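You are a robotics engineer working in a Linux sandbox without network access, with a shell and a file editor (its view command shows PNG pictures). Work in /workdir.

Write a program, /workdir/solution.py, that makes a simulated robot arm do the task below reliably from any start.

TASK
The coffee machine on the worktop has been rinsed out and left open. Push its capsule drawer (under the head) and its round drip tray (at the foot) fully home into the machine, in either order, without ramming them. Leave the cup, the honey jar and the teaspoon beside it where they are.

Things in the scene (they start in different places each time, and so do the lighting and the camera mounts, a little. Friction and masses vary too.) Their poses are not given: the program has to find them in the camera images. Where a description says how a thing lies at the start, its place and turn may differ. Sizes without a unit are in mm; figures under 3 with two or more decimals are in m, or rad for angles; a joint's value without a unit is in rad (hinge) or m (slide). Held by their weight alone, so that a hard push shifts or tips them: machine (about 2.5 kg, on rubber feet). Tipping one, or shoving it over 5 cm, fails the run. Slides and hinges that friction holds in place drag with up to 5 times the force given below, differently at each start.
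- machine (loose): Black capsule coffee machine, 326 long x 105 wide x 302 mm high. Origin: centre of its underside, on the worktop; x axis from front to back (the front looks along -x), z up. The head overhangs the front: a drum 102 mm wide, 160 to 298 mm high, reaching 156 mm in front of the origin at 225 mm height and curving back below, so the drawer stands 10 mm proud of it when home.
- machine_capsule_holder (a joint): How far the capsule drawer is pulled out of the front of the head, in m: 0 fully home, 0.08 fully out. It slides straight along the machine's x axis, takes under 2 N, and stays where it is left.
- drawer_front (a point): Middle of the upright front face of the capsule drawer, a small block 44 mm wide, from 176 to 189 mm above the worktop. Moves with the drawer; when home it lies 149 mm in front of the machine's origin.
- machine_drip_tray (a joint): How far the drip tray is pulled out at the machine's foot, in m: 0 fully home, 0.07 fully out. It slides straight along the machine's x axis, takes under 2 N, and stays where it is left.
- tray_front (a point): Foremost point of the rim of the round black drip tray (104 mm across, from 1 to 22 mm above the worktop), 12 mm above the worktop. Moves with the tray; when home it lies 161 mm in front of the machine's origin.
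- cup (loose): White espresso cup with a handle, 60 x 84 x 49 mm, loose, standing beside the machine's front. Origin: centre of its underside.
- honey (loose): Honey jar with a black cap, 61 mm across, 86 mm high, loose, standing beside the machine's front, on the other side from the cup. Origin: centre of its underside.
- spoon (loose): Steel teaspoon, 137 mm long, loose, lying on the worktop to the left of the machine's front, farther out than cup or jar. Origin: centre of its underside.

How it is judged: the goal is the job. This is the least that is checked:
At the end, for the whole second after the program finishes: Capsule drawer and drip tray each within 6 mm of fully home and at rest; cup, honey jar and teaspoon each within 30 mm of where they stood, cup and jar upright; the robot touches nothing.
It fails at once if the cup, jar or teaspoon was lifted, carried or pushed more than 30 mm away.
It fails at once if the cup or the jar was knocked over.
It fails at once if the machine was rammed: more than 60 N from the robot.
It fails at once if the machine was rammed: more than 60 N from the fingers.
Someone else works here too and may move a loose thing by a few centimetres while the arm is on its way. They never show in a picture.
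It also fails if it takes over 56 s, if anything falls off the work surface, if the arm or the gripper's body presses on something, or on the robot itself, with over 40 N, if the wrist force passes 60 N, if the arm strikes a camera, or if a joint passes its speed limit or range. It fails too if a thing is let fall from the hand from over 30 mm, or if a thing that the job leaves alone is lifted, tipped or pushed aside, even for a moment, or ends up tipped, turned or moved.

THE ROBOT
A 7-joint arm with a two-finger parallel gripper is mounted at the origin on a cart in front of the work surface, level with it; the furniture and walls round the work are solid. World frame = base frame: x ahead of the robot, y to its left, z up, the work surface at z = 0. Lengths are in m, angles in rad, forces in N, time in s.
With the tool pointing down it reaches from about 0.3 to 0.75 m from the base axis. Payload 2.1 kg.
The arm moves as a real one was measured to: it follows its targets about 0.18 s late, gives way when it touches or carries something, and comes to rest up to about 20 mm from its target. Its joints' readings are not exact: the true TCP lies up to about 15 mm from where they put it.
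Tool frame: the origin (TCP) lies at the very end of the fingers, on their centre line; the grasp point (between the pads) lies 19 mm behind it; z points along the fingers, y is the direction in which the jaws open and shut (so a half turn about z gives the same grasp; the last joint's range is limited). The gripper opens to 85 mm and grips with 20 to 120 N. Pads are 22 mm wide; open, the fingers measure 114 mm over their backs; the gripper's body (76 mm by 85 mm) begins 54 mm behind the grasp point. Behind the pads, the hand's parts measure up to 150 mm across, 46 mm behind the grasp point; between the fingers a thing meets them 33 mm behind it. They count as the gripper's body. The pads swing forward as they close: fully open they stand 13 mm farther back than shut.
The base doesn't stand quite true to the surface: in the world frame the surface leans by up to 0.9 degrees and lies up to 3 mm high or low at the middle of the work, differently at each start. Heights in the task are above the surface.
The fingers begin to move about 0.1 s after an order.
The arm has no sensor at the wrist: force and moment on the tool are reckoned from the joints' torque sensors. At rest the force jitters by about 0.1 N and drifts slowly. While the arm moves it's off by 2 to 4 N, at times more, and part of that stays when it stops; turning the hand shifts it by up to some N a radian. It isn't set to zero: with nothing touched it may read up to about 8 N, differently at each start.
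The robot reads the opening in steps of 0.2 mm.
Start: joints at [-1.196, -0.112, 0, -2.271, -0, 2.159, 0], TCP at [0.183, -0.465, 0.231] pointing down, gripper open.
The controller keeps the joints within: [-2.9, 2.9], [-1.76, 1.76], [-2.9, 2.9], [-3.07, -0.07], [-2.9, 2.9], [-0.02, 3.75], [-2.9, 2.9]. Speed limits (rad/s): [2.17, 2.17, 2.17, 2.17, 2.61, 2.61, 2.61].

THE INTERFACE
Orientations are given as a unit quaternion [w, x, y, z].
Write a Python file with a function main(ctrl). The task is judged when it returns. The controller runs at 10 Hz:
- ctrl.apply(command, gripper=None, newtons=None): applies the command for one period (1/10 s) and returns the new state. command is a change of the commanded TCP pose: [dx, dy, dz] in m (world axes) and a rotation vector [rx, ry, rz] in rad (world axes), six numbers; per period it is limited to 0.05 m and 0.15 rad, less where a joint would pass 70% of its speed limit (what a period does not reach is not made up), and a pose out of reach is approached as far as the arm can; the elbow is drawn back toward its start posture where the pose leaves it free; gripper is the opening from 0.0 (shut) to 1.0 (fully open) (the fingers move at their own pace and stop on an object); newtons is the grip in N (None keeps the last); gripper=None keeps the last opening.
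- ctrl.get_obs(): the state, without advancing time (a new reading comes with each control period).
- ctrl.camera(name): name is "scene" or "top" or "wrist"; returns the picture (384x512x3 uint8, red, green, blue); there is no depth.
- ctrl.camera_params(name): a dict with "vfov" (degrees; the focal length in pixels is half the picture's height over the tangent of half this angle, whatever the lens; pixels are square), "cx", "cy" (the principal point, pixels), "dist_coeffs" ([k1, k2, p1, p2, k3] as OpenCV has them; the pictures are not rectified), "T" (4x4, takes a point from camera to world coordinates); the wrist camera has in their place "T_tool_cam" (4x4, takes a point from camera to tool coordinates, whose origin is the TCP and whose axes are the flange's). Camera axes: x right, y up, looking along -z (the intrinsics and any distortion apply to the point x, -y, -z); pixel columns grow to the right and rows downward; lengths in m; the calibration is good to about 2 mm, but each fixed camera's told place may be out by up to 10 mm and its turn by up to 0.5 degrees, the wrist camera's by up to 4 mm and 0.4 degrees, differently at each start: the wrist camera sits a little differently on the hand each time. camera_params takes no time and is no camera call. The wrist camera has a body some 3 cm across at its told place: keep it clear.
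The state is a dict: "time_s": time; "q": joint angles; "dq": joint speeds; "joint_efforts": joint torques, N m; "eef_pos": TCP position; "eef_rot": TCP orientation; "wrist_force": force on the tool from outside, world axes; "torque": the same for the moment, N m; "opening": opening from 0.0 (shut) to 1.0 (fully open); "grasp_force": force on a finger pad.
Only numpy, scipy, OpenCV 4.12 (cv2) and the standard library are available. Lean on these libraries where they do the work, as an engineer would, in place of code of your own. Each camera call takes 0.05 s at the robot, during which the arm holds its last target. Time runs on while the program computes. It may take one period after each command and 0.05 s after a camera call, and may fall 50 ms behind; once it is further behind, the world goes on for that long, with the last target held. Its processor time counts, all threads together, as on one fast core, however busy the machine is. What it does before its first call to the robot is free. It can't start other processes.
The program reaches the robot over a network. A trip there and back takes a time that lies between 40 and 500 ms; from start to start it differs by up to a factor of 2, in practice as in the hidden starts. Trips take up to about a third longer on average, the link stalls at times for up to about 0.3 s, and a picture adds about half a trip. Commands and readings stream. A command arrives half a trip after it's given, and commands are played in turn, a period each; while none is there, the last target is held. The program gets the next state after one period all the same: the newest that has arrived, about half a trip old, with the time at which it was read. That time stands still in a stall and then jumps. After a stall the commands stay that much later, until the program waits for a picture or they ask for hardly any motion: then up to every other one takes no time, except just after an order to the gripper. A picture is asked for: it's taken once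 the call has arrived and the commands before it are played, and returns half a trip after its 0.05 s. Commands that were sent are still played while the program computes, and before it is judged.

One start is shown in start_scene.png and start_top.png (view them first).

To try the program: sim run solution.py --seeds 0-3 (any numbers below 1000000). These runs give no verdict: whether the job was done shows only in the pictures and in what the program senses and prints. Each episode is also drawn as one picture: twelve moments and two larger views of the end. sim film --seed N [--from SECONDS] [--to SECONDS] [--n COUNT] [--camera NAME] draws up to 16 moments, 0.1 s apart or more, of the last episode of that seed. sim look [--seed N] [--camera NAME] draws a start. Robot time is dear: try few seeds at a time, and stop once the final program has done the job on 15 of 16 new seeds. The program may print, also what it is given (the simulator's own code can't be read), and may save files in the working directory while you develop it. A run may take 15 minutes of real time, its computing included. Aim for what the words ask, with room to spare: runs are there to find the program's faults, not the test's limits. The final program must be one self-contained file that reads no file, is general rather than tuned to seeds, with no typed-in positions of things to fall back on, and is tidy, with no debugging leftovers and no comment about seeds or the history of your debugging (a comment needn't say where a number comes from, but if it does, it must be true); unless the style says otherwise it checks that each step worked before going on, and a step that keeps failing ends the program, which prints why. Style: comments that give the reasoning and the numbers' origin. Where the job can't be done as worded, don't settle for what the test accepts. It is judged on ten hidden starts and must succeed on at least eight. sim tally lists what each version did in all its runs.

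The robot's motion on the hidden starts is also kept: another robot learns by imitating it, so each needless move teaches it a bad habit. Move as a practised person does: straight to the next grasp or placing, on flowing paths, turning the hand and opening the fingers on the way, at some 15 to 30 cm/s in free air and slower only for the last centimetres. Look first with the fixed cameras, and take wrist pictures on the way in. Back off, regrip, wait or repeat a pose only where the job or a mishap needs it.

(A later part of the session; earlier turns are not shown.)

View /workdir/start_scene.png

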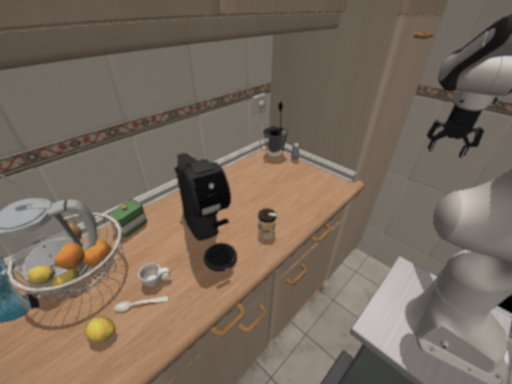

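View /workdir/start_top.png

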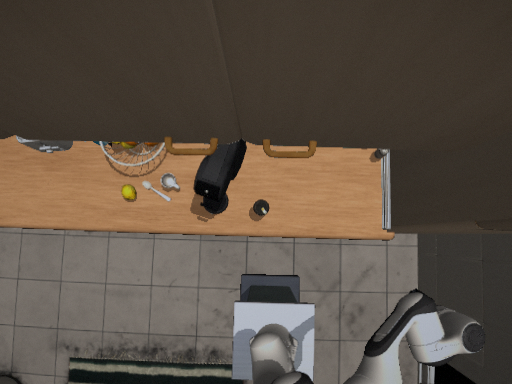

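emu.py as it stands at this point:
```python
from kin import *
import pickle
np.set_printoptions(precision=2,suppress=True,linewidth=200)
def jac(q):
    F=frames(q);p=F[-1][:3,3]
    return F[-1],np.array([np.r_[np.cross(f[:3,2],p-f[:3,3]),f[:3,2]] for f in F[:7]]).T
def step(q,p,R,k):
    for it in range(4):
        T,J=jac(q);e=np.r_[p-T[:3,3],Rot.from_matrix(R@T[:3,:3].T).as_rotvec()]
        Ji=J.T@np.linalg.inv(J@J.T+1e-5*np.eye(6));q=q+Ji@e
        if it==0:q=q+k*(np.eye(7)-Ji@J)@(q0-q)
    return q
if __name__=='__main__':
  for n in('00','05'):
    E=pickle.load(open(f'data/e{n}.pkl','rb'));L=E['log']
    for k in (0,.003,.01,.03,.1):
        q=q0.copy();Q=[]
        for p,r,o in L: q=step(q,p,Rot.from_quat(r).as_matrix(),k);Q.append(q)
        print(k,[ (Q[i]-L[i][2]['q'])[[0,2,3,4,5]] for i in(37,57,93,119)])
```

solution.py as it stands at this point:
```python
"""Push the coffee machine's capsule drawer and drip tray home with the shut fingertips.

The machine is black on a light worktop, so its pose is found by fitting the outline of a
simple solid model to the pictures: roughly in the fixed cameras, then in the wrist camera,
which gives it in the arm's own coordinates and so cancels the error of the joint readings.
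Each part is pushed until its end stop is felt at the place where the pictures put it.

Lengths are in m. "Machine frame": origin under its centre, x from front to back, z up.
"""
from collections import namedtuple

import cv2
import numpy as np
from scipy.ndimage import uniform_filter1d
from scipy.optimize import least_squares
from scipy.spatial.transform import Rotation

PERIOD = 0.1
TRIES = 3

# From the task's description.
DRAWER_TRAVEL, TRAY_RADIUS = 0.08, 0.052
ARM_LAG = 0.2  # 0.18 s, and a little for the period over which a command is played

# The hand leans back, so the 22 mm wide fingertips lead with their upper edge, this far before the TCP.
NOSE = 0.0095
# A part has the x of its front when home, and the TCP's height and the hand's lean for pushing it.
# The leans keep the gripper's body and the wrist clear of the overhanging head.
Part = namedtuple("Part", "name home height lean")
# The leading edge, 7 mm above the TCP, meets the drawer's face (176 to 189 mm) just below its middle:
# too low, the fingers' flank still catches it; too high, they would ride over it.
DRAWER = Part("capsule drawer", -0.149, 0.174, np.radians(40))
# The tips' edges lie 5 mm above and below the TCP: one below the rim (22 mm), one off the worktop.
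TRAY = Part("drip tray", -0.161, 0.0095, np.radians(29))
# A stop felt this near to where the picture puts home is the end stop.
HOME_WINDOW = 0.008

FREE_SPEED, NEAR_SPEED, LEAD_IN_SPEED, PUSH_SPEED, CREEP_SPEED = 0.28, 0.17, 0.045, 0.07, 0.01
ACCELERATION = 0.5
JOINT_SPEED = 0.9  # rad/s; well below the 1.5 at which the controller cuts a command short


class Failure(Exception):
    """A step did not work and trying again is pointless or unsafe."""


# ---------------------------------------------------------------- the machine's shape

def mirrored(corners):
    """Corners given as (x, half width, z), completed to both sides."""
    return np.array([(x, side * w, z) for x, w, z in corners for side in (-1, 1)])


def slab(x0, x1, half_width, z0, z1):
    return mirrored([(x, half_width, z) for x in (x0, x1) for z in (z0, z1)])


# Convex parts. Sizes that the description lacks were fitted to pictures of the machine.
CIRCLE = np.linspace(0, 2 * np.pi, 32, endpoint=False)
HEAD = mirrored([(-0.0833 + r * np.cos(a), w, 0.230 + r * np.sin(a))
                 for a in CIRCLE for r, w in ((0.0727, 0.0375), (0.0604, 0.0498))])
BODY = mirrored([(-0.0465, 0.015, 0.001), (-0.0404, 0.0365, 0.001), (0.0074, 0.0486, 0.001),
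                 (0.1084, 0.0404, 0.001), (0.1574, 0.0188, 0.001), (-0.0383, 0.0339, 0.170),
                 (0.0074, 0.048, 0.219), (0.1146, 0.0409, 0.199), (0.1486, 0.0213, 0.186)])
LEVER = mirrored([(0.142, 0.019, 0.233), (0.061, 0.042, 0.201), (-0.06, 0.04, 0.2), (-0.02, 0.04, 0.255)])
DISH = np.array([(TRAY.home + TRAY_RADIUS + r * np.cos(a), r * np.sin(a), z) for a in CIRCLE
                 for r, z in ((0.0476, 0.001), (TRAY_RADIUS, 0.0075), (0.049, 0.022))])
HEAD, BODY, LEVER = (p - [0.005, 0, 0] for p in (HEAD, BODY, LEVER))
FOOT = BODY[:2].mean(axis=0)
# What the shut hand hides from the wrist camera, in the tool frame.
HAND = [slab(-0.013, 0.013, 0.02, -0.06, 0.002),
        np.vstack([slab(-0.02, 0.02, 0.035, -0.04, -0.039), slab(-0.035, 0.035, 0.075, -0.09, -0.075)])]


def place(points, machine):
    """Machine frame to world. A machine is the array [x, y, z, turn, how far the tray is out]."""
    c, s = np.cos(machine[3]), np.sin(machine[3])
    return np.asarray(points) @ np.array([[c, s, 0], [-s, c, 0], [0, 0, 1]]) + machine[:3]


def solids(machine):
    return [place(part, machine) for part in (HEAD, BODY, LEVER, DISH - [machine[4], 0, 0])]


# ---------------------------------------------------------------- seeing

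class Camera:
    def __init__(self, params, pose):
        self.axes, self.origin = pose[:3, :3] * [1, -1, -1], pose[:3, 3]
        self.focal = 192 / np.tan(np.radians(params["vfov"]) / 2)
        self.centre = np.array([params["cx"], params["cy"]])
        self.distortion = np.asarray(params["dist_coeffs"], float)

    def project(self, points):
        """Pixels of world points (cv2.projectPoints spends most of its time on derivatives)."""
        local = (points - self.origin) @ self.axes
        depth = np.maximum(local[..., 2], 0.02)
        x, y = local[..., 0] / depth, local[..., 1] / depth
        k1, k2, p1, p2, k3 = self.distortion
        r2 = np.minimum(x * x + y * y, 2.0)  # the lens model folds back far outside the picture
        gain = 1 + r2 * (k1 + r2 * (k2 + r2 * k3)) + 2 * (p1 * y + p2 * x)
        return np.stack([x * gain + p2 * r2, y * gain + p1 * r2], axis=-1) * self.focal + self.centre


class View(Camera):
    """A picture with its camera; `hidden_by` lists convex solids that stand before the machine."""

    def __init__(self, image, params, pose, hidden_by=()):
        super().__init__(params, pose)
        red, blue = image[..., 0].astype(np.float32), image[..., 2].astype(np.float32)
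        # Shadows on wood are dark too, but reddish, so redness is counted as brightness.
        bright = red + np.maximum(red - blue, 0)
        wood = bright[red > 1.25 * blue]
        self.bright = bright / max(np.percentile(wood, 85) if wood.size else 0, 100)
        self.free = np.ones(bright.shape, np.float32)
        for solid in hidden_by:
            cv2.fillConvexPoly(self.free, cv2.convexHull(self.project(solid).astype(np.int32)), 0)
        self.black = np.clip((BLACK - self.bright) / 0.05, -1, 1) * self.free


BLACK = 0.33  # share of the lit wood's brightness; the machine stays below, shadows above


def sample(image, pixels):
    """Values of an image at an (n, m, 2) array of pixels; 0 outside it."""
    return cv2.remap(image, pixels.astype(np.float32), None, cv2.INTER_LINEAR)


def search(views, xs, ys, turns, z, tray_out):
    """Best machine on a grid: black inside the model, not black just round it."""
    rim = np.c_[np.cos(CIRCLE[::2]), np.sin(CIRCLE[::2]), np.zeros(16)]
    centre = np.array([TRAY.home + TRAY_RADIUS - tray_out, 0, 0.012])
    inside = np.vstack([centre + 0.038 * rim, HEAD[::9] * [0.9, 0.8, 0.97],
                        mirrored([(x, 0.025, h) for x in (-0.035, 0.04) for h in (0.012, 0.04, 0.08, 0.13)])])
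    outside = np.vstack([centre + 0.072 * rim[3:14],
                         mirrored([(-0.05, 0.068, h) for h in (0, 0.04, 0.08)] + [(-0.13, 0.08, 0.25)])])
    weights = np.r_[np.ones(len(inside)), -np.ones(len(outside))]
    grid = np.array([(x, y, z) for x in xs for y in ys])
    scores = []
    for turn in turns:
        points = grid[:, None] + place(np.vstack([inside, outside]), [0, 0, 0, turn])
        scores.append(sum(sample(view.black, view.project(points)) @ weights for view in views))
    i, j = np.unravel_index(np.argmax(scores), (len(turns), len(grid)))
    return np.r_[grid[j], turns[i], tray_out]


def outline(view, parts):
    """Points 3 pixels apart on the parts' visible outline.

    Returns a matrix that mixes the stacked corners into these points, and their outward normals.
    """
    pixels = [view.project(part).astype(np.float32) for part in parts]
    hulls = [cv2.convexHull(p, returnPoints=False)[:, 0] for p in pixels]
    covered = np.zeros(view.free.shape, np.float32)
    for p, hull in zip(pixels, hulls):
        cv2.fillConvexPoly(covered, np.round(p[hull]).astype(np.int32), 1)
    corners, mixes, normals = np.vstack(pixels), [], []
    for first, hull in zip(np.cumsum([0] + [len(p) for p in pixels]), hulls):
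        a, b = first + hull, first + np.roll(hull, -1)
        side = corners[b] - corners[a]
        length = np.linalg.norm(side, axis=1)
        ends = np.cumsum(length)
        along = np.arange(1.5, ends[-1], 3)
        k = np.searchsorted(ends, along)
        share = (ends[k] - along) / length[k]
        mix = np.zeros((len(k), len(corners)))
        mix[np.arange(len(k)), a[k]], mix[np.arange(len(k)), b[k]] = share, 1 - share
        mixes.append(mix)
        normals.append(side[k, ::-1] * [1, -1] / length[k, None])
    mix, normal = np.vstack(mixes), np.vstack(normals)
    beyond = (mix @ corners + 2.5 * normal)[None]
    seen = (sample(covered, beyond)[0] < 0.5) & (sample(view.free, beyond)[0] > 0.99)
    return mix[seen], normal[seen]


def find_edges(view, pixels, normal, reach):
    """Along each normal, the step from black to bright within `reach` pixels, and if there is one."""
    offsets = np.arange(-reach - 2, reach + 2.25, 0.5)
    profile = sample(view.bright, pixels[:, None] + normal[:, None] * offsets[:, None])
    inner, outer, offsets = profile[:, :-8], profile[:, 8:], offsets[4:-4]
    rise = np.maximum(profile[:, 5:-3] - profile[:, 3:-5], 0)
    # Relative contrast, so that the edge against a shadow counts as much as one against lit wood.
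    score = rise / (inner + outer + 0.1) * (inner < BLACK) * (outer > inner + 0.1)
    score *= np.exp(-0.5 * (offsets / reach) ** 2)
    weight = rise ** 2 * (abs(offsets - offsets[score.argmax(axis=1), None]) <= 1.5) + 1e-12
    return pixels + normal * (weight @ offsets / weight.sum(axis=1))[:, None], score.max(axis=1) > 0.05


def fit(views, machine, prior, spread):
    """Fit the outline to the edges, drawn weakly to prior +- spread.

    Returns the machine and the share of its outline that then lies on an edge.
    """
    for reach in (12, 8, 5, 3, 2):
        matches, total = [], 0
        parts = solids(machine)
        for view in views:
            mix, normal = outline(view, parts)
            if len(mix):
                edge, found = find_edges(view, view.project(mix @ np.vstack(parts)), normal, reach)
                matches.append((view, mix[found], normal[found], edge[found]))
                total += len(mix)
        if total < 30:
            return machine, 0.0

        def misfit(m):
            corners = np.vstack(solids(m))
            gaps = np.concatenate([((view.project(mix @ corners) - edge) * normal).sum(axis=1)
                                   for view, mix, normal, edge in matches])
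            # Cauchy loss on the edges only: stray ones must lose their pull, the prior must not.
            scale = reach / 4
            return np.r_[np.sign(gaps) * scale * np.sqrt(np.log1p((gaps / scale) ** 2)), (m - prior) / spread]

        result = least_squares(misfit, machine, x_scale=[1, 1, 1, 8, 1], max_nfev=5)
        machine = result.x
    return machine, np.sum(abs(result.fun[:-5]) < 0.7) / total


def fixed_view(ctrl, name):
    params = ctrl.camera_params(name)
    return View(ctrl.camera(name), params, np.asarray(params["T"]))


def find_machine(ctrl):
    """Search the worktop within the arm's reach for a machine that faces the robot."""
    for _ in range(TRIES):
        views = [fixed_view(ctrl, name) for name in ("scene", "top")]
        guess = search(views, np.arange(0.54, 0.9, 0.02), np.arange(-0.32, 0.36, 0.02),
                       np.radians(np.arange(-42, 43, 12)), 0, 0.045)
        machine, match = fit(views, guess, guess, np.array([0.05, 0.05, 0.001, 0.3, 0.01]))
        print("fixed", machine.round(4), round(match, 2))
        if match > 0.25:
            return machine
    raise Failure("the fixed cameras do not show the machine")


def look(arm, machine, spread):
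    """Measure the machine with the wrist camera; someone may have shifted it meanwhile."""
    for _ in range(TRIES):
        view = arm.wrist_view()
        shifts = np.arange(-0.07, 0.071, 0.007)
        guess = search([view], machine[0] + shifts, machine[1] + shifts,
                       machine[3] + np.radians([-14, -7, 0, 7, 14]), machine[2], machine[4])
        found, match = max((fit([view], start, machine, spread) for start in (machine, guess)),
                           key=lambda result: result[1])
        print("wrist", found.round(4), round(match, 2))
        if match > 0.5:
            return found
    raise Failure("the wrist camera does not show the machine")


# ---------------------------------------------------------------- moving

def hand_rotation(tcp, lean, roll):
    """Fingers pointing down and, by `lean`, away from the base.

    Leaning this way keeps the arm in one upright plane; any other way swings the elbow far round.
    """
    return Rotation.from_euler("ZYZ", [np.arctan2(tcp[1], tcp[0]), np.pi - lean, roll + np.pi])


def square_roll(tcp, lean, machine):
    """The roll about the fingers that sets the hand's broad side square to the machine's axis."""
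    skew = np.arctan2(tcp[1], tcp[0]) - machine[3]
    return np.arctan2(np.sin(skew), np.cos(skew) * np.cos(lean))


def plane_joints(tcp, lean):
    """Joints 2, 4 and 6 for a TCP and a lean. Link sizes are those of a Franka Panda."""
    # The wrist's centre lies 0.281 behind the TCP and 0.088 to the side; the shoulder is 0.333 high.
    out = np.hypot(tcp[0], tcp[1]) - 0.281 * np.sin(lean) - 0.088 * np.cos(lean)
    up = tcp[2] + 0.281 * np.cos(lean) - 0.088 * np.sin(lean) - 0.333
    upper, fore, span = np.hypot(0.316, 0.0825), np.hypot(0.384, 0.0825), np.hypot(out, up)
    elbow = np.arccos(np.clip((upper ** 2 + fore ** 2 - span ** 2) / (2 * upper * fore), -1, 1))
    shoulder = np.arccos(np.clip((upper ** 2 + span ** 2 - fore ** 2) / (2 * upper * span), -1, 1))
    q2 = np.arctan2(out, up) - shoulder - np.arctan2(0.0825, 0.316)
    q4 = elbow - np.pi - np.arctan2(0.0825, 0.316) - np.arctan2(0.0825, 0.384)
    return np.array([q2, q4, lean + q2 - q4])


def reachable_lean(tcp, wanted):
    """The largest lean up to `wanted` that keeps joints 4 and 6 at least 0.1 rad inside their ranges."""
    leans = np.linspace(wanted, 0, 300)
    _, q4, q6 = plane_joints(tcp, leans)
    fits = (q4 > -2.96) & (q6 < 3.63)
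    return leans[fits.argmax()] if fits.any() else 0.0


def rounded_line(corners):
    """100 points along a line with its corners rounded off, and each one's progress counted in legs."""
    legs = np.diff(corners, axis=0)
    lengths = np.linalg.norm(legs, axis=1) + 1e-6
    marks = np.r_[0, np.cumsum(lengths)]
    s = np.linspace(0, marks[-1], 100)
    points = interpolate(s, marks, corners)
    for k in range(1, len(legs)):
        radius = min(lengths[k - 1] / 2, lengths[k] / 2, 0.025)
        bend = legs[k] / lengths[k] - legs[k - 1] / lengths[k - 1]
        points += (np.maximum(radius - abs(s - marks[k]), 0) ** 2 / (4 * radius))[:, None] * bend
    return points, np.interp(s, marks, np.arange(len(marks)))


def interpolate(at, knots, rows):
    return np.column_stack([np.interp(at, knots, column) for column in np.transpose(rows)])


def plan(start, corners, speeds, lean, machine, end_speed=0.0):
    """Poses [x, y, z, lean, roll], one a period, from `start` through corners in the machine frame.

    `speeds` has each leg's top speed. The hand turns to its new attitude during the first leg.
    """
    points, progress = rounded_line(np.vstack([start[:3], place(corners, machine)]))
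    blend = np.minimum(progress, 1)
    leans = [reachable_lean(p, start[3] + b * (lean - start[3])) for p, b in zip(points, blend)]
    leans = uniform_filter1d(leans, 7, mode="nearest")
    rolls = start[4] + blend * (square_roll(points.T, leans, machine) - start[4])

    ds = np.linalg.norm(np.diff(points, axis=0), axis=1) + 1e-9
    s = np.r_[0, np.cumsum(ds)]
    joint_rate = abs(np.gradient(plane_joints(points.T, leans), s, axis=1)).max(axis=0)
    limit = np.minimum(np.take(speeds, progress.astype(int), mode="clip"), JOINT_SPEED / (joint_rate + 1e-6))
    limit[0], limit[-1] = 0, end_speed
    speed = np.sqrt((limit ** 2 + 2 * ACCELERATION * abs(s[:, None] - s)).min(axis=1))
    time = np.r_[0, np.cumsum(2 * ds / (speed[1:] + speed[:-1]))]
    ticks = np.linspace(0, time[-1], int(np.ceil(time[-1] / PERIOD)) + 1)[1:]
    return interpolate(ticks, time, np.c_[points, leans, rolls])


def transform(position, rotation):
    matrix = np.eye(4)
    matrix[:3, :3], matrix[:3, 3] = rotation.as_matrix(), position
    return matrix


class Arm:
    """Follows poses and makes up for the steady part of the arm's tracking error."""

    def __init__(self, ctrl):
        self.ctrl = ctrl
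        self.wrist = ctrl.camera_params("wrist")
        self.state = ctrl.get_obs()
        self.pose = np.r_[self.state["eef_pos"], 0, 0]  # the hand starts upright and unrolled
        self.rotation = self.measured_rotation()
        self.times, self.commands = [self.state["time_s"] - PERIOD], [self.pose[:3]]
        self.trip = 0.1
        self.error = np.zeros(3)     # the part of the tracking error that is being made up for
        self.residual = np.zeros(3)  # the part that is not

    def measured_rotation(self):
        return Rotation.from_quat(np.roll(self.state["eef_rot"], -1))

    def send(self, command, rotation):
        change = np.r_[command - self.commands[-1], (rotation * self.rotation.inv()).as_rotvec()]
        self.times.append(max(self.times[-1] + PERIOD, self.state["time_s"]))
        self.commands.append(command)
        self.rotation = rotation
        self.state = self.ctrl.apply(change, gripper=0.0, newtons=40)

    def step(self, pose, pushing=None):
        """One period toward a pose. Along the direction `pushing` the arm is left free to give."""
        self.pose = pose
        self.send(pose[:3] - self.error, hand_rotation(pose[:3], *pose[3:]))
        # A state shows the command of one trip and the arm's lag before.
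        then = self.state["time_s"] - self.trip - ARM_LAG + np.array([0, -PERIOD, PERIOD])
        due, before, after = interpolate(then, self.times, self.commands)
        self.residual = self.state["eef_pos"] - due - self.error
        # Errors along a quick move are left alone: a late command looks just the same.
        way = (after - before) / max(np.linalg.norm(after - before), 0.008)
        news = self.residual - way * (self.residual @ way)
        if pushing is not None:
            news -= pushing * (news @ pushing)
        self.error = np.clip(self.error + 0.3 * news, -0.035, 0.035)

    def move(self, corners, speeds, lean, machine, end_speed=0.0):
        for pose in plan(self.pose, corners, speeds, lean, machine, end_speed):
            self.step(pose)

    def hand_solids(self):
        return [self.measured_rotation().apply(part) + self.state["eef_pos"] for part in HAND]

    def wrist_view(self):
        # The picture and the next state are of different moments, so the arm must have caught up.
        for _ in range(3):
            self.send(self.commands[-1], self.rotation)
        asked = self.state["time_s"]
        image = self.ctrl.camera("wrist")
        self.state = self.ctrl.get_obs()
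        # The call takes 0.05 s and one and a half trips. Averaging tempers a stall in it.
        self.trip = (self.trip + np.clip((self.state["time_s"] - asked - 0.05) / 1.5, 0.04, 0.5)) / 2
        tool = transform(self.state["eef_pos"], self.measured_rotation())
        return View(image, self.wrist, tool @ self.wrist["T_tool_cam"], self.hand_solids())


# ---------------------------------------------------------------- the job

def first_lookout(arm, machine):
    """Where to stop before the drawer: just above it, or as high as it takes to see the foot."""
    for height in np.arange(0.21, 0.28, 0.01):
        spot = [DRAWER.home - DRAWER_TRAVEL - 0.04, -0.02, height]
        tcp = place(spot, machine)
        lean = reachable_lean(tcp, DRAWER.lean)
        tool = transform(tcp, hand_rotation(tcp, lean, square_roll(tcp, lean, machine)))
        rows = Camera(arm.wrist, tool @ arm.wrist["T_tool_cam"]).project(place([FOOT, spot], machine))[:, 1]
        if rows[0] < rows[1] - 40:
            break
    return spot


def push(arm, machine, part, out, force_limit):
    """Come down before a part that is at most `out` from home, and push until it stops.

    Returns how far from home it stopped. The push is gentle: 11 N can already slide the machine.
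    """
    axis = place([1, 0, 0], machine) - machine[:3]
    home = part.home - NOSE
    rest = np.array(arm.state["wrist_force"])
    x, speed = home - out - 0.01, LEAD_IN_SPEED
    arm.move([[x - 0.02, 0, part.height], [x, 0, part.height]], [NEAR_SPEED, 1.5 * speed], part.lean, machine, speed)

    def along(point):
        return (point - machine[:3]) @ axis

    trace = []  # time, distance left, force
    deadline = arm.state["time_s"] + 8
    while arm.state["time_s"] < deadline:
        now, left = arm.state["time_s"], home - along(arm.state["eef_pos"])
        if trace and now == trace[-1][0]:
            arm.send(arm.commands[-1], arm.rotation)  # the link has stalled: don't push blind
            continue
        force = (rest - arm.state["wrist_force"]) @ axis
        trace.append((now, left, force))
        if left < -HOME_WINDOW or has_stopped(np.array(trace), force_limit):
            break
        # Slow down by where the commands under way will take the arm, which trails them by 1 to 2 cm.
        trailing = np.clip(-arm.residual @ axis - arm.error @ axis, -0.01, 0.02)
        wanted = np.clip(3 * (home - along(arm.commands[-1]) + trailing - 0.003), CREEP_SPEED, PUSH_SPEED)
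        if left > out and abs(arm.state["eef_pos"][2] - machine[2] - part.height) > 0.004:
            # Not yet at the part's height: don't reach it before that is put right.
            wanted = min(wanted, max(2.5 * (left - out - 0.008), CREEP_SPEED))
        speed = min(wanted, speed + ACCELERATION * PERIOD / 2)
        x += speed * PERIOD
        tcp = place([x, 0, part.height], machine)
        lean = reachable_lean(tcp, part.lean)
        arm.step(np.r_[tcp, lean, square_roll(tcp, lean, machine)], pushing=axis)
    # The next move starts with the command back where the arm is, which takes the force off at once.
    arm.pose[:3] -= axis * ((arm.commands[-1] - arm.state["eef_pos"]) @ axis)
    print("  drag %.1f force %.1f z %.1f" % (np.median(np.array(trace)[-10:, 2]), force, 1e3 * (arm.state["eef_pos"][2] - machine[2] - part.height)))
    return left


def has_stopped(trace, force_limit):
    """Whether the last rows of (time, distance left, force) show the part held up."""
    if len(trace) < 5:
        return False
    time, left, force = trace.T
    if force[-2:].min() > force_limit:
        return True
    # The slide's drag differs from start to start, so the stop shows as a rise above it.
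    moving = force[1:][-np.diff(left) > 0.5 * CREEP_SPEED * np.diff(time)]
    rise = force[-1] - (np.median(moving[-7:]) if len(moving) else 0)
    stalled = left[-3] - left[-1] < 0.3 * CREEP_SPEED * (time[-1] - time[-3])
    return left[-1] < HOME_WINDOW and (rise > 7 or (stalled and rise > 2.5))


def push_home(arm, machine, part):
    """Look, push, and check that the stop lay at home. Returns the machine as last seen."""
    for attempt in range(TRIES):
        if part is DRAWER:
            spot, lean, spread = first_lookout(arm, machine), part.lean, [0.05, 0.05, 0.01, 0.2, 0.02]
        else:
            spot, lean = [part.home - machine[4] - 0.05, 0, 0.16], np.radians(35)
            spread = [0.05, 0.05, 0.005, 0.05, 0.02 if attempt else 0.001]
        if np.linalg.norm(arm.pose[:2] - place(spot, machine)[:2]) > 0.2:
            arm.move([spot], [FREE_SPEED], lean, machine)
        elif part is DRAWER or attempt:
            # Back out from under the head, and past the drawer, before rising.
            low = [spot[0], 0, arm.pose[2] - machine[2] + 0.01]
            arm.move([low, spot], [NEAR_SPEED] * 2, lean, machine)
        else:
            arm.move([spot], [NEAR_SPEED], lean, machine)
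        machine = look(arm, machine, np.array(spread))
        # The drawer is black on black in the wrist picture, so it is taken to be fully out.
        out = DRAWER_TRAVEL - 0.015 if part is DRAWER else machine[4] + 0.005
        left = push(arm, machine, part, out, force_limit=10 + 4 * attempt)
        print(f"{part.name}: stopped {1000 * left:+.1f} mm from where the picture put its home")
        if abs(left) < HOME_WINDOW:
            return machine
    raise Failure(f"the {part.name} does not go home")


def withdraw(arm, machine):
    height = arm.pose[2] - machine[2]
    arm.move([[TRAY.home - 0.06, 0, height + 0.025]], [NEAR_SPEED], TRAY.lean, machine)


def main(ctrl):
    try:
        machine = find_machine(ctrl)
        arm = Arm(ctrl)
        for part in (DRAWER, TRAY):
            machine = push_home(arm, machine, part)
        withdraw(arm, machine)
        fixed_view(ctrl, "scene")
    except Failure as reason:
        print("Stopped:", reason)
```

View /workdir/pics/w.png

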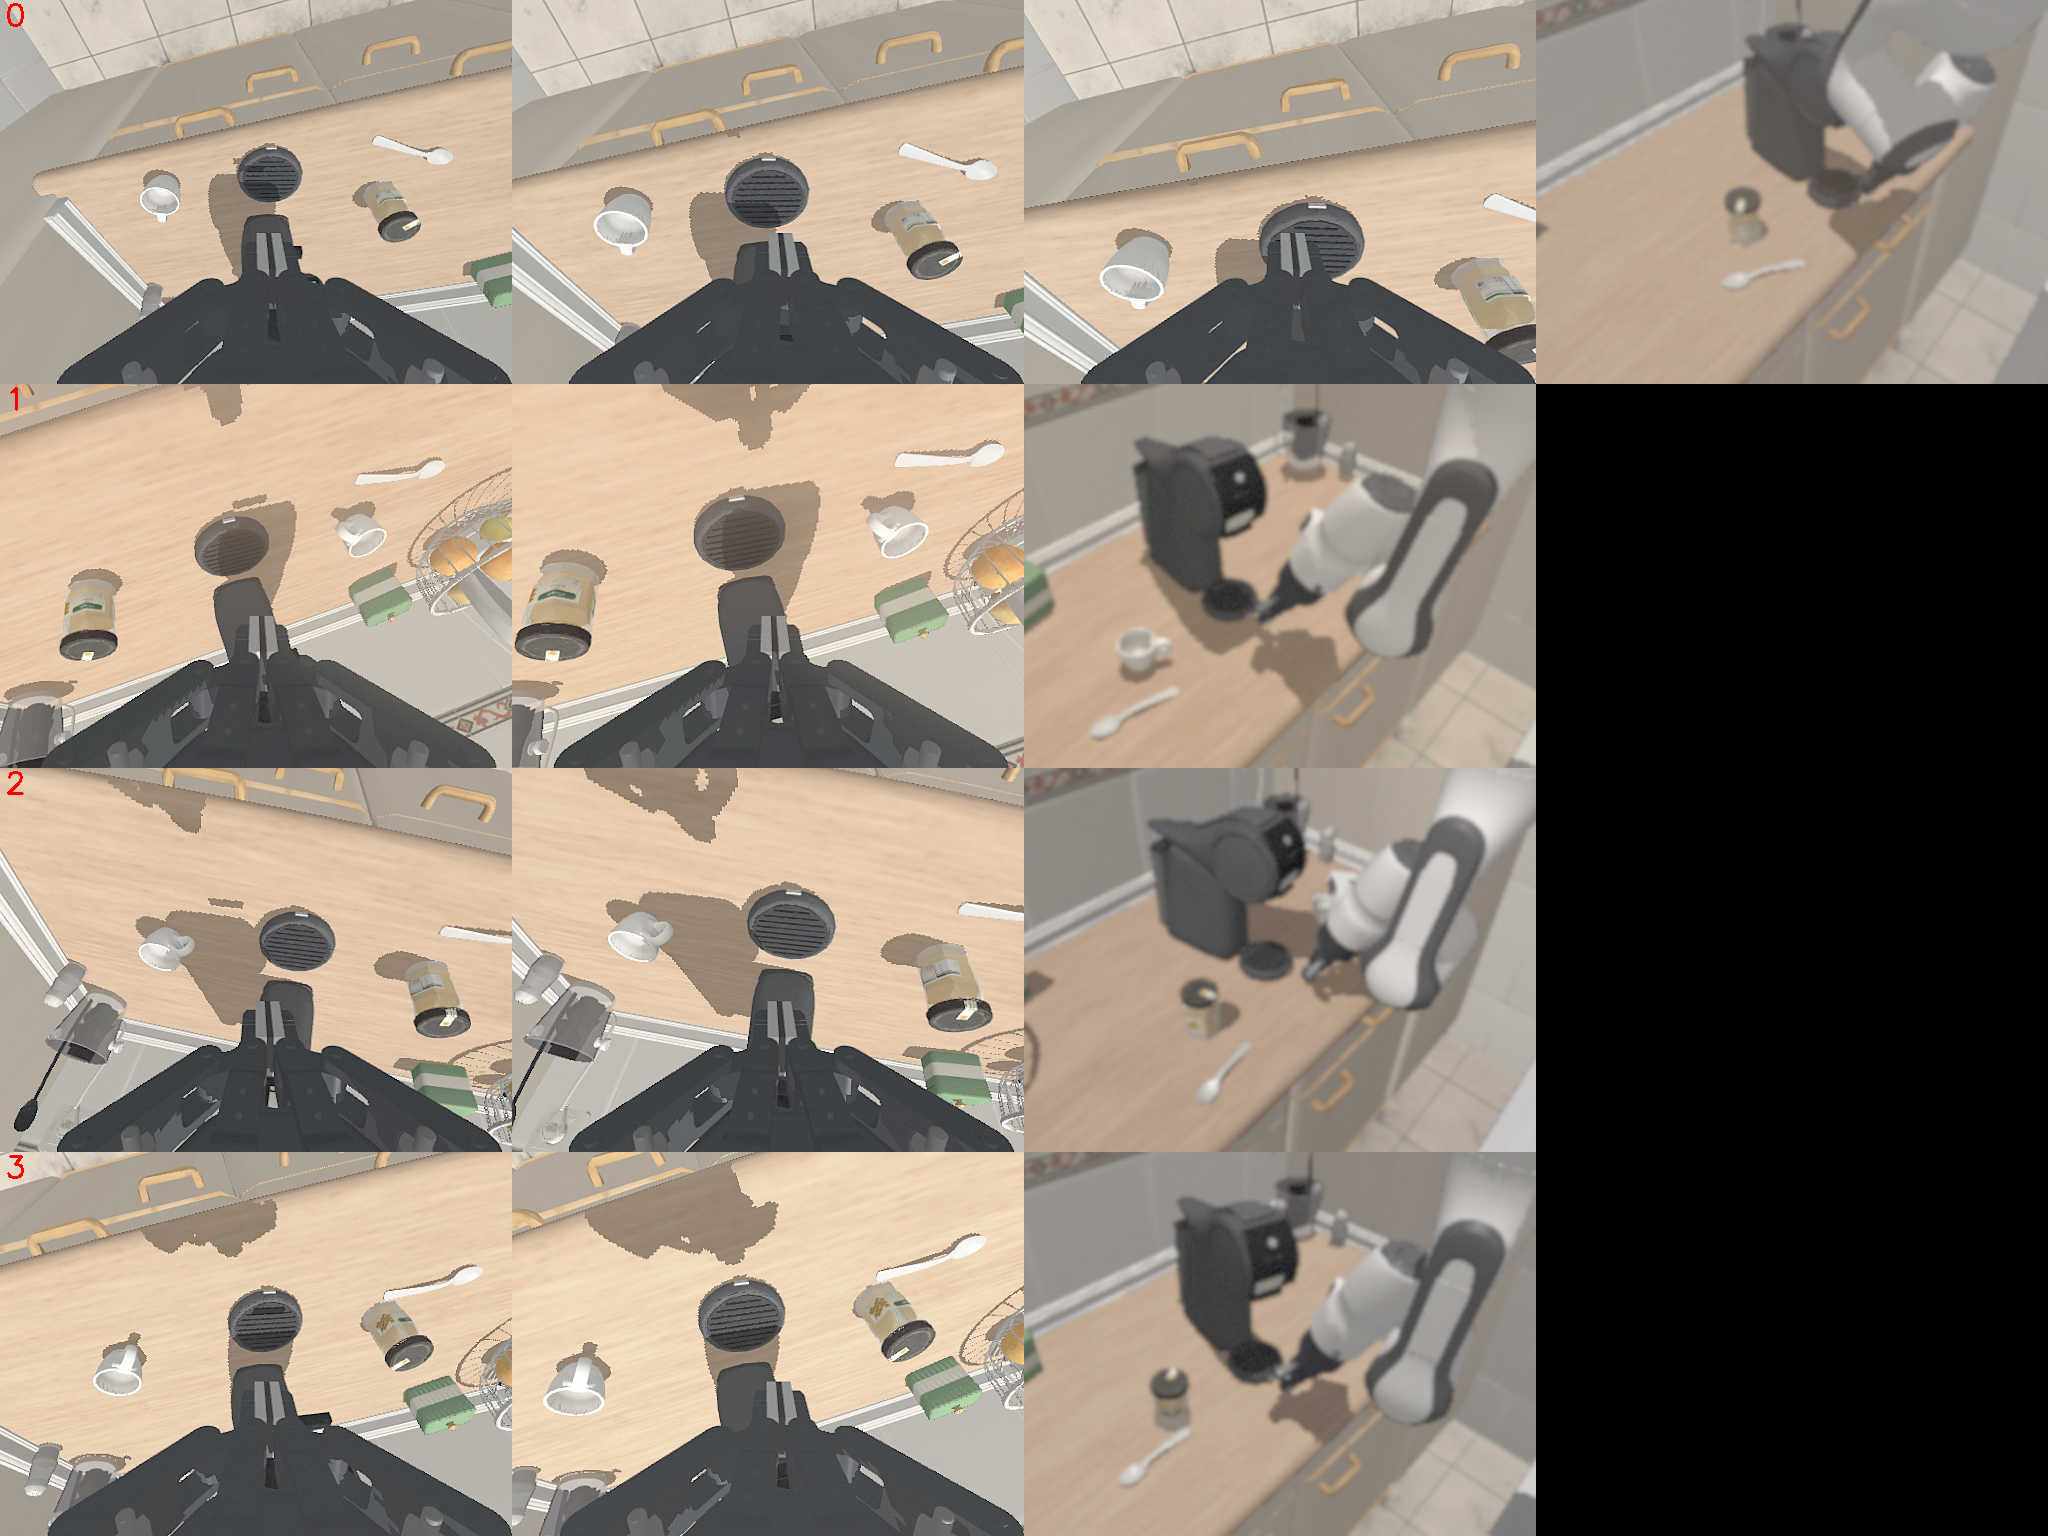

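```bash
cd /workdir; cat > emu2.py <<'E'
import numpy as np,pickle,kin
from emu import jac
from scipy.spatial.transform import Rotation as Rot
np.set_printoptions(precision=2,suppress=True,linewidth=200)
VL=.07*np.array([2.17,2.17,2.17,2.17,2.61,2.61,2.61])
LO=np.array([-2.9,-1.76,-2.9,-3.07,-2.9,-.02,-2.9]);HI=np.array([2.9,1.76,2.9,-.07,2.9,3.75,2.9])
def cstep(q,c,lam,k,n,w=1.):
    T,J=jac(q);p=T[:3,3]+c[:3];R=Rot.from_rotvec(c[3:]).as_matrix()@T[:3,:3];x=q.copy();W=np.array([1,1,1,w,w,w])
    for it in range(n):
        if it: T,J=jac(x)
        e=np.r_[p-T[:3,3],Rot.from_matrix(R@T[:3,:3].T).as_rotvec()]*W;J=J*W[:,None]
        Ji=J.T@np.linalg.inv(J@J.T+lam**2*np.eye(6));d=Ji@e
        if it==0: nv=np.linalg.svd(J)[2][-1];d=d+k*nv*(nv@(kin.q0-x))
        x=np.clip(x+d,LO,HI)
    d=x-q;return q+d/max(1,(abs(d)/VL).max())
if __name__=='__main__':
  Ls=[[e for e in pickle.load(open(f'logs/s{s}.pkl','rb')) if e[0]=='cmd'][:115] for s in range(4)]
  for lam,n in((.003,4),(.02,4),(.05,4),(.02,10)):
    for k in(0.01,.03,.06,.12):
        E=[]
        for L in Ls:
            q=kin.q0.copy();y=q.copy();Y=[]
            for e in L: q=cstep(q,e[1],lam,k,n);y=y+.4*(q-y);Y.append(y)
            E.append(np.sqrt(np.mean((np.array(Y)[:-1]-[e[2]['q'] for e in L[1:]])**2)))
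        print(lam,n,k,np.array(E)*100)
E
mkdir -p logs/v2; cp logs/s?.pkl logs/v2/; OMP_NUM_THREADS=1 python3 emu2.py
```

```text
0.003 4 0.01 [45.94  8.88  3.79 11.45]
0.003 4 0.03 [49.57 14.41 19.78 16.03]
0.003 4 0.06 [49.45 28.16 26.96 29.7 ]
0.003 4 0.12 [49.31 33.16 29.86 35.93]
0.02 4 0.01 [48.49  3.95  4.85  4.47]
0.02 4 0.03 [48.8  15.92 19.56 18.03]
0.02 4 0.06 [49.16 26.12 26.21 29.6 ]
0.02 4 0.12 [49.08 32.18 29.27 35.64]
0.05 4 0.01 [45.56 13.84  7.21  7.36]
0.05 4 0.03 [47.54 17.19 19.21 20.26]
0.05 4 0.06 [48.23 25.68 25.56 30.06]
0.05 4 0.12 [48.24 32.91 29.28 36.52]
0.02 10 0.01 [48.4   3.49  4.85  4.11]
0.02 10 0.03 [48.8  15.98 19.56 18.05]
0.02 10 0.06 [49.16 25.74 26.2  29.59]
0.02 10 0.12 [49.09 31.76 29.24 35.58]
```

```bash
cd /workdir; cat > e3.py <<'E'
from emu2 import *
Ls=[[e for e in pickle.load(open(f'logs/v2/s{s}.pkl','rb')) if e[0]=='cmd'][:115] for s in range(4)]
for lam,n in((.01,6),(.02,6),(.03,6),(.03,15)):
    for k in(0.004,.007,.01,.014):
        E=[]
        for L in Ls:
            q=kin.q0.copy();y=q.copy();Y=[]
            for e in L: q=cstep(q,e[1],lam,k,n);y=y+.4*(q-y);Y.append(y)
            E.append(np.sqrt(np.mean((np.array(Y)[:-1]-[e[2]['q'] for e in L[1:]])**2)))
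        print(lam,n,k,np.array(E)*100)
E
OMP_NUM_THREADS=1 python3 e3.py
```

```text
0.01 6 0.004 [ 6.54 15.94  8.19 14.71]
0.01 6 0.007 [ 6.4  10.13  3.95 11.15]
0.01 6 0.01 [49.1   6.1   4.07  7.38]
0.01 6 0.014 [48.75  2.81  8.2   3.25]
0.02 6 0.004 [ 6.   11.38  6.21 11.1 ]
0.02 6 0.007 [6.06 6.61 3.34 7.42]
0.02 6 0.01 [48.81  3.54  4.85  4.21]
0.02 6 0.014 [48.52  3.97  8.84  4.37]
0.03 6 0.004 [5.48 9.68 4.7  9.85]
0.03 6 0.007 [47.38  5.54  3.47  6.1 ]
0.03 6 0.01 [47.68  3.39  5.75  4.05]
0.03 6 0.014 [48.19  5.37  9.5   6.19]
0.03 15 0.004 [6.02 8.02 4.69 8.65]
0.03 15 0.007 [6.61 4.46 3.47 5.34]
0.03 15 0.01 [47.71  3.86  5.76  3.82]
0.03 15 0.014 [48.12  6.2   9.51  6.38]
```

```bash
cd /workdir; python3 - <<'E'
s=open('solution.py').read()
s=s.replace('''def transform(position''','''def jacobian(q):
    """The TCP's velocity and the hand's spin per joint, from the Panda's Denavit-Hartenberg table."""
    table = [(0, 0.333, 0), (0, 0, -1), (0, 0.316, 1), (0.0825, 0, 1), (-0.0825, 0.384, -1), (0, 0, 1), (0.088, 0, 1)]
    turns = Rotation.from_euler("XZ", np.c_[np.array(table)[:, 2] * np.pi / 2, q]).as_matrix()
    frame, origin, axes, origins = np.eye(3), np.zeros(3), [], []
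    for (a, d, _), turn in zip(table, turns):
        origin = origin + frame @ ([a, 0, 0] + d * turn[:, 2])
        frame = frame @ turn
        axes.append(frame[:, 2])
        origins.append(origin)
    tcp = origin + 0.281 * frame[:, 2]
    return np.c_[np.cross(axes, tcp - np.array(origins)), axes].T


def transform(position''')
s=s.replace('''    def step(self, pose, pushing=None):
        """One period toward a pose. Along the direction `pushing` the arm is left free to give."""
        self.pose = pose
        self.send(pose[:3] - self.error, hand_rotation(pose[:3], *pose[3:]))
''','''    def easy_rotation(self, command, wanted):
        """The wanted rotation, except that the hand may tip sideways where that spares the joints.

        Between drawer and tray, joints 1, 3, 5 and 7 all stand nearly upright. Holding the hand
        exactly there would spin them at their limit, and the controller would drop the motion.
        """
        rates = jacobian(self.state["q"] + (self.trip + ARM_LAG) * np.asarray(self.state["dq"]))
        across = np.array([-command[1], command[0], 0]) / np.hypot(*command[:2])
        tipping = np.cross(across, wanted.apply([0, 0, 1]))
        weight = block_diag(200 * np.eye(3), 30 * np.eye(3) - (30 - TIP) * np.outer(tipping, tipping))
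        change = np.r_[command - self.commands[-1], (wanted * self.rotation.inv()).as_rotvec()]
        joints = np.linalg.lstsq(np.vstack([weight @ rates, np.eye(7)]), np.r_[weight @ change, np.zeros(7)])[0]
        return Rotation.from_rotvec(rates[3:] @ joints) * self.rotation

    def step(self, pose, pushing=None):
        """One period toward a pose. Along the direction `pushing` the arm is left free to give."""
        self.pose = pose
        command = pose[:3] - self.error
        self.send(command, self.easy_rotation(command, hand_rotation(pose[:3], *pose[3:])))
''').replace("from scipy.ndimage","from scipy.linalg import block_diag\nfrom scipy.ndimage").replace("ACCELERATION = 0.5","ACCELERATION = 0.5\nTIP = 1.0")
open('solution.py','w').write(s)
E
cat > mock.py <<'E'
import sys,io,contextlib
from emu2 import *
import solution as S,cam
FR=np.array([.012,.02,.01,.015,.01,.008,.02])
class C:
    def __init__(s,m,rng):
        s.m=m;s.qc=kin.q0.copy();s.q=s.qc.copy();s.dq=np.zeros(7);s.t=0;s.rng=rng;s.k=rng.uniform(.005,.014);s.H=[s.obs()];s.log=[];s.fs=rng.uniform(.5,1)
    def obs(s):
        T=kin.frames(s.q)[-1];p=T[:3,3];l=Rot.from_euler('z',-s.m[3]).apply(p-s.m[:3]);s.l=l
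        home=-.1585 if l[2]>.1 else -.1705;F=-20*(l[0]>home)*np.array([np.cos(s.m[3]),np.sin(s.m[3]),0])
        return dict(time_s=s.t,eef_pos=p,eef_rot=np.roll(Rot.from_matrix(T[:3,:3]).as_quat(),1),wrist_force=F,q=s.q.copy(),dq=s.dq+s.rng.normal(0,.002,7))
    def get_obs(s): return s.H[max(len(s.H)-2,0)]
    def camera_params(s,n): return cam.D[0][n+'_p']
    def apply(s,c,**k):
        p0=kin.frames(s.qc)[-1][:3,3];q=cstep(s.qc,c,.02,s.k,6);lost=np.linalg.norm(kin.frames(q)[-1][:3,3]-p0-c[:3]);v=(abs(q-s.qc)/VL).max();s.qc=q
        e=q-s.q;e=np.sign(e)*np.maximum(abs(e)-FR*s.fs,0);s.dq=.6*e/.19;s.q=s.q+.4*e;s.t+=.1;s.H.append(s.obs())
        R=kin.frames(s.q)[-1][:3,:3];u=s.H[-1]['eef_pos'];side=np.degrees(np.arcsin(R[:2,2]@[-u[1],u[0]]/np.hypot(*u[:2])))
        s.log.append(np.r_[lost,v,s.l,side,np.degrees(np.arctan2(R[:2,2]@[np.cos(s.m[3]),np.sin(s.m[3])],-R[2,2])),q]);return s.get_obs()
def look(arm,m,sp):
    for _ in range(3): arm.send(arm.commands[-1],arm.rotation)
    return m
S.look=look
if len(sys.argv)>1: exec(sys.argv[1])
rng=np.random.default_rng(1);rows=[]
for i in range(40):
    m=np.array([rng.uniform(.61,.78),rng.uniform(-.13,.14),0.008,rng.uniform(-.45,.2),rng.uniform(.035,.06)]);c=C(m,np.random.default_rng(i));S.find_machine=lambda c:m.copy();S.fixed_view=lambda *a:0;S.parts_out=lambda *a:[]
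    with contextlib.redirect_stdout(io.StringIO()) as f:S.main(c)
    L=np.array(c.log);k=np.argmax((L[:,4]<.1));d=L[:k][L[:k,2]>-.215];d=d[:d[:,2].argmax()+1];t=L[k:][L[k:,2]>-.171-m[4]];t=t[:t[:,2].argmax()+1]
    rows.append(np.r_[m[[0,1,3]],c.t,L[:,0].sum()*1e3,L[:,1].max(),abs(L[:,5]).max(),d[-1,6],t[-1,6],(d[:,4].min()-S.DRAWER.height)*1e3,(d[:,4].max()-S.DRAWER.height)*1e3,(t[:,4].min())*1e3,(t[:,4].max())*1e3,L[:,10].min(),L[:,12].max(),abs(L[:,[7,9,11,13]]).max()])
R=np.array(rows);print('x y yaw T lost v side leanD leanT dzD- dzD+ zT- zT+ q4 q6 qodd');print(R[np.argsort(-R[:,5])[:6]]);print(R.min(0),np.median(R,0),R.max(0),sep='\n')
E
for t in 30 3 1.5 0.7; do (OMP_NUM_THREADS=1 OPENBLAS_NUM_THREADS=1 python3 mock.py S.TIP=$t > /tmp/m_$t 2>&1 &) ; done; sleep 5; while pgrep -f mock.py >/dev/null; do sleep 1; done; tail -n 20 /tmp/m_*
```

```text
==> /tmp/m_0.7 <==
x y yaw T lost v side leanD leanT dzD- dzD+ zT- zT+ q4 q6 qodd
[[ 0.66  0.1  -0.37 12.9   6.52  0.71  8.99 37.03 22.77 -0.84  0.97  8.9   9.49 -2.97  3.75  1.19]
 [ 0.67  0.08 -0.25 12.9   0.    0.7   7.07 38.82 27.02 -0.52  0.66  9.8  12.61 -2.97  3.74  1.19]
 [ 0.64  0.09 -0.33 12.8   0.01  0.69  7.93 38.2  25.64 -0.58  0.69 10.   12.78 -2.97  3.74  1.19]
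 [ 0.7   0.13 -0.36 13.1   0.46  0.66  8.01 35.63 23.71  0.19  1.71  9.64 11.38 -2.96  3.75  1.19]
 [ 0.64  0.13 -0.11 13.2   0.07  0.64  7.43 39.7  27.76 -0.46  0.46 10.15 12.5  -2.97  3.72  1.19]
 [ 0.64  0.09 -0.01 13.2   0.33  0.6   6.1  40.14 29.25 -1.5   0.02  7.46 10.78 -2.98  3.71  1.19]]
[ 0.62 -0.13 -0.38 11.6   0.    0.43  3.27 33.9  22.77 -8.41 -0.2   7.1   9.49 -2.99  3.51  1.19]
[ 0.7   0.   -0.1  12.2   0.01  0.53  5.38 39.8  28.96 -0.83  0.97  9.63 11.23 -2.97  3.66  1.19]
[ 0.78  0.13  0.18 13.7   6.52  0.71  8.99 40.63 29.74  0.21  3.29 10.15 13.02 -2.9   3.75  1.19]

==> /tmp/m_1.5 <==
x y yaw T lost v side leanD leanT dzD- dzD+ zT- zT+ q4 q6 qodd
[[ 0.7   0.13 -0.36 12.3   0.08  0.69  6.51 35.46 23.46  0.2   1.92  9.91 11.33 -2.96  3.66  1.19]
 [ 0.62  0.01 -0.15 13.4   0.24  0.63  3.85 34.11 27.23 -2.88  1.96  7.51  9.55 -2.98  3.68  1.19]
 [ 0.62  0.   -0.31 13.3   0.09  0.61  4.79 37.58 27.06 -2.16  0.78  8.33 10.7  -2.97  3.72  1.19]
 [ 0.64  0.09 -0.01 12.9   1.55  0.59  5.37 40.11 29.15 -1.54  1.64  7.7  10.74 -2.99  3.71  1.19]
 [ 0.63  0.04 -0.2  13.4   1.09  0.59  5.3  38.97 27.75 -1.83  1.92  6.68 10.05 -2.99  3.71  1.19]
 [ 0.67  0.08 -0.25 12.8   0.01  0.59  6.67 38.61 26.58 -0.04  1.34  9.79 12.28 -2.97  3.67  1.19]]
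[ 0.62 -0.13 -0.38 11.5   0.    0.44  1.94 33.97 23.46 -8.36 -0.13  6.68  9.55 -2.99  3.52  1.19]
[ 0.7   0.   -0.1  12.15  0.    0.53  3.75 39.81 28.83 -0.81  1.27  9.73 11.1  -2.97  3.65  1.19]
[ 0.78  0.13  0.18 13.4   1.55  0.69  8.59 40.59 29.58  0.21  3.75 10.23 13.27 -2.9   3.72  1.21]

==> /tmp/m_3 <==
x y yaw T lost v side leanD leanT dzD- dzD+ zT- zT+ q4 q6 qodd
[[ 0.66  0.1  -0.37 13.1   4.33  1.    7.07 35.07 24.73 -2.5   2.33  9.6  10.81 -2.96  3.65  1.38]
 [ 0.7   0.13 -0.36 13.3  12.15  1.    4.13 34.08 22.91 -3.05 -0.5   9.56 11.63 -2.96  3.6   1.28]
 [ 0.64  0.13 -0.11 12.2   1.76  1.    4.87 39.14 26.97  0.85  8.92  9.89 12.14 -2.98  3.65  1.19]
 [ 0.64  0.09 -0.33 12.2   3.65  1.    5.47 36.27 24.02  1.9  10.14  9.93 11.99 -2.97  3.63  1.23]
 [ 0.7   0.08 -0.26 12.8   0.03  0.98  4.3  37.44 26.57 -3.37 -0.15  9.58 11.28 -2.96  3.63  1.19]
 [ 0.75  0.13 -0.35 12.8   0.64  0.86  3.47 34.11 23.96  0.09  1.07  9.4  10.69 -2.96  3.52  1.19]]
[ 0.62 -0.13 -0.38 11.6   0.    0.44  1.06 33.93 22.91 -8.47 -0.5   6.16  9.74 -3.    3.51  1.19]
[ 0.7   0.   -0.1  12.2   0.    0.54  2.68 39.81 28.8  -1.2   1.41  9.58 11.11 -2.97  3.63  1.19]
[ 0.78  0.13  0.18 13.3  12.15  1.    7.07 40.84 29.57  1.9  10.14  9.95 13.16 -2.9   3.7   1.38]

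==> /tmp/m_30 <==
x y yaw T lost v side leanD leanT dzD- dzD+ zT- zT+ q4 q6 qodd
[[  0.64   0.13  -0.11  13.3  121.69   1.     1.95  36.68  29.01  -0.72  12.28  55.86  59.12  -2.97   3.28   2.9 ]
 [  0.63  -0.02  -0.32  13.4   75.9    1.     1.3   38.05  24.94  -1.     7.74  25.81  27.33  -2.98   3.46   2.57]
 [  0.64   0.09  -0.01  13.3   86.8    1.     1.85  39.76  26.7   -1.37   7.58  32.59  34.88  -2.99   3.47   2.66]
 [  0.64   0.09  -0.33  14.4   83.64   1.     1.55  34.04  25.45  -1.09   6.43  48.42  49.76  -2.97   3.25   2.88]
 [  0.63   0.04  -0.2   13.8   87.39   1.     1.91  36.84  27.13  -1.22   7.1   35.52  37.65  -2.99   3.42   2.81]
 [  0.65   0.08   0.    13.7   52.7    1.     1.72  38.47  25.16  -1.35   3.19  20.35  21.68  -2.97   3.4    2.35]]
[ 0.62 -0.13 -0.38 11.6   0.    0.44  0.25 33.36 23.37 -9.22 -0.68  6.47  9.61 -2.99  3.22  1.19]
[ 0.7   0.   -0.1  12.6   8.4   1.    0.64 39.14 28.31 -1.14  1.75  9.61 11.67 -2.96  3.58  1.19]
[  0.78   0.13   0.18  15.   121.69   1.     1.95  40.53  29.55   0.54  12.28  76.49  80.04  -2.9    3.67   2.9 ]
```

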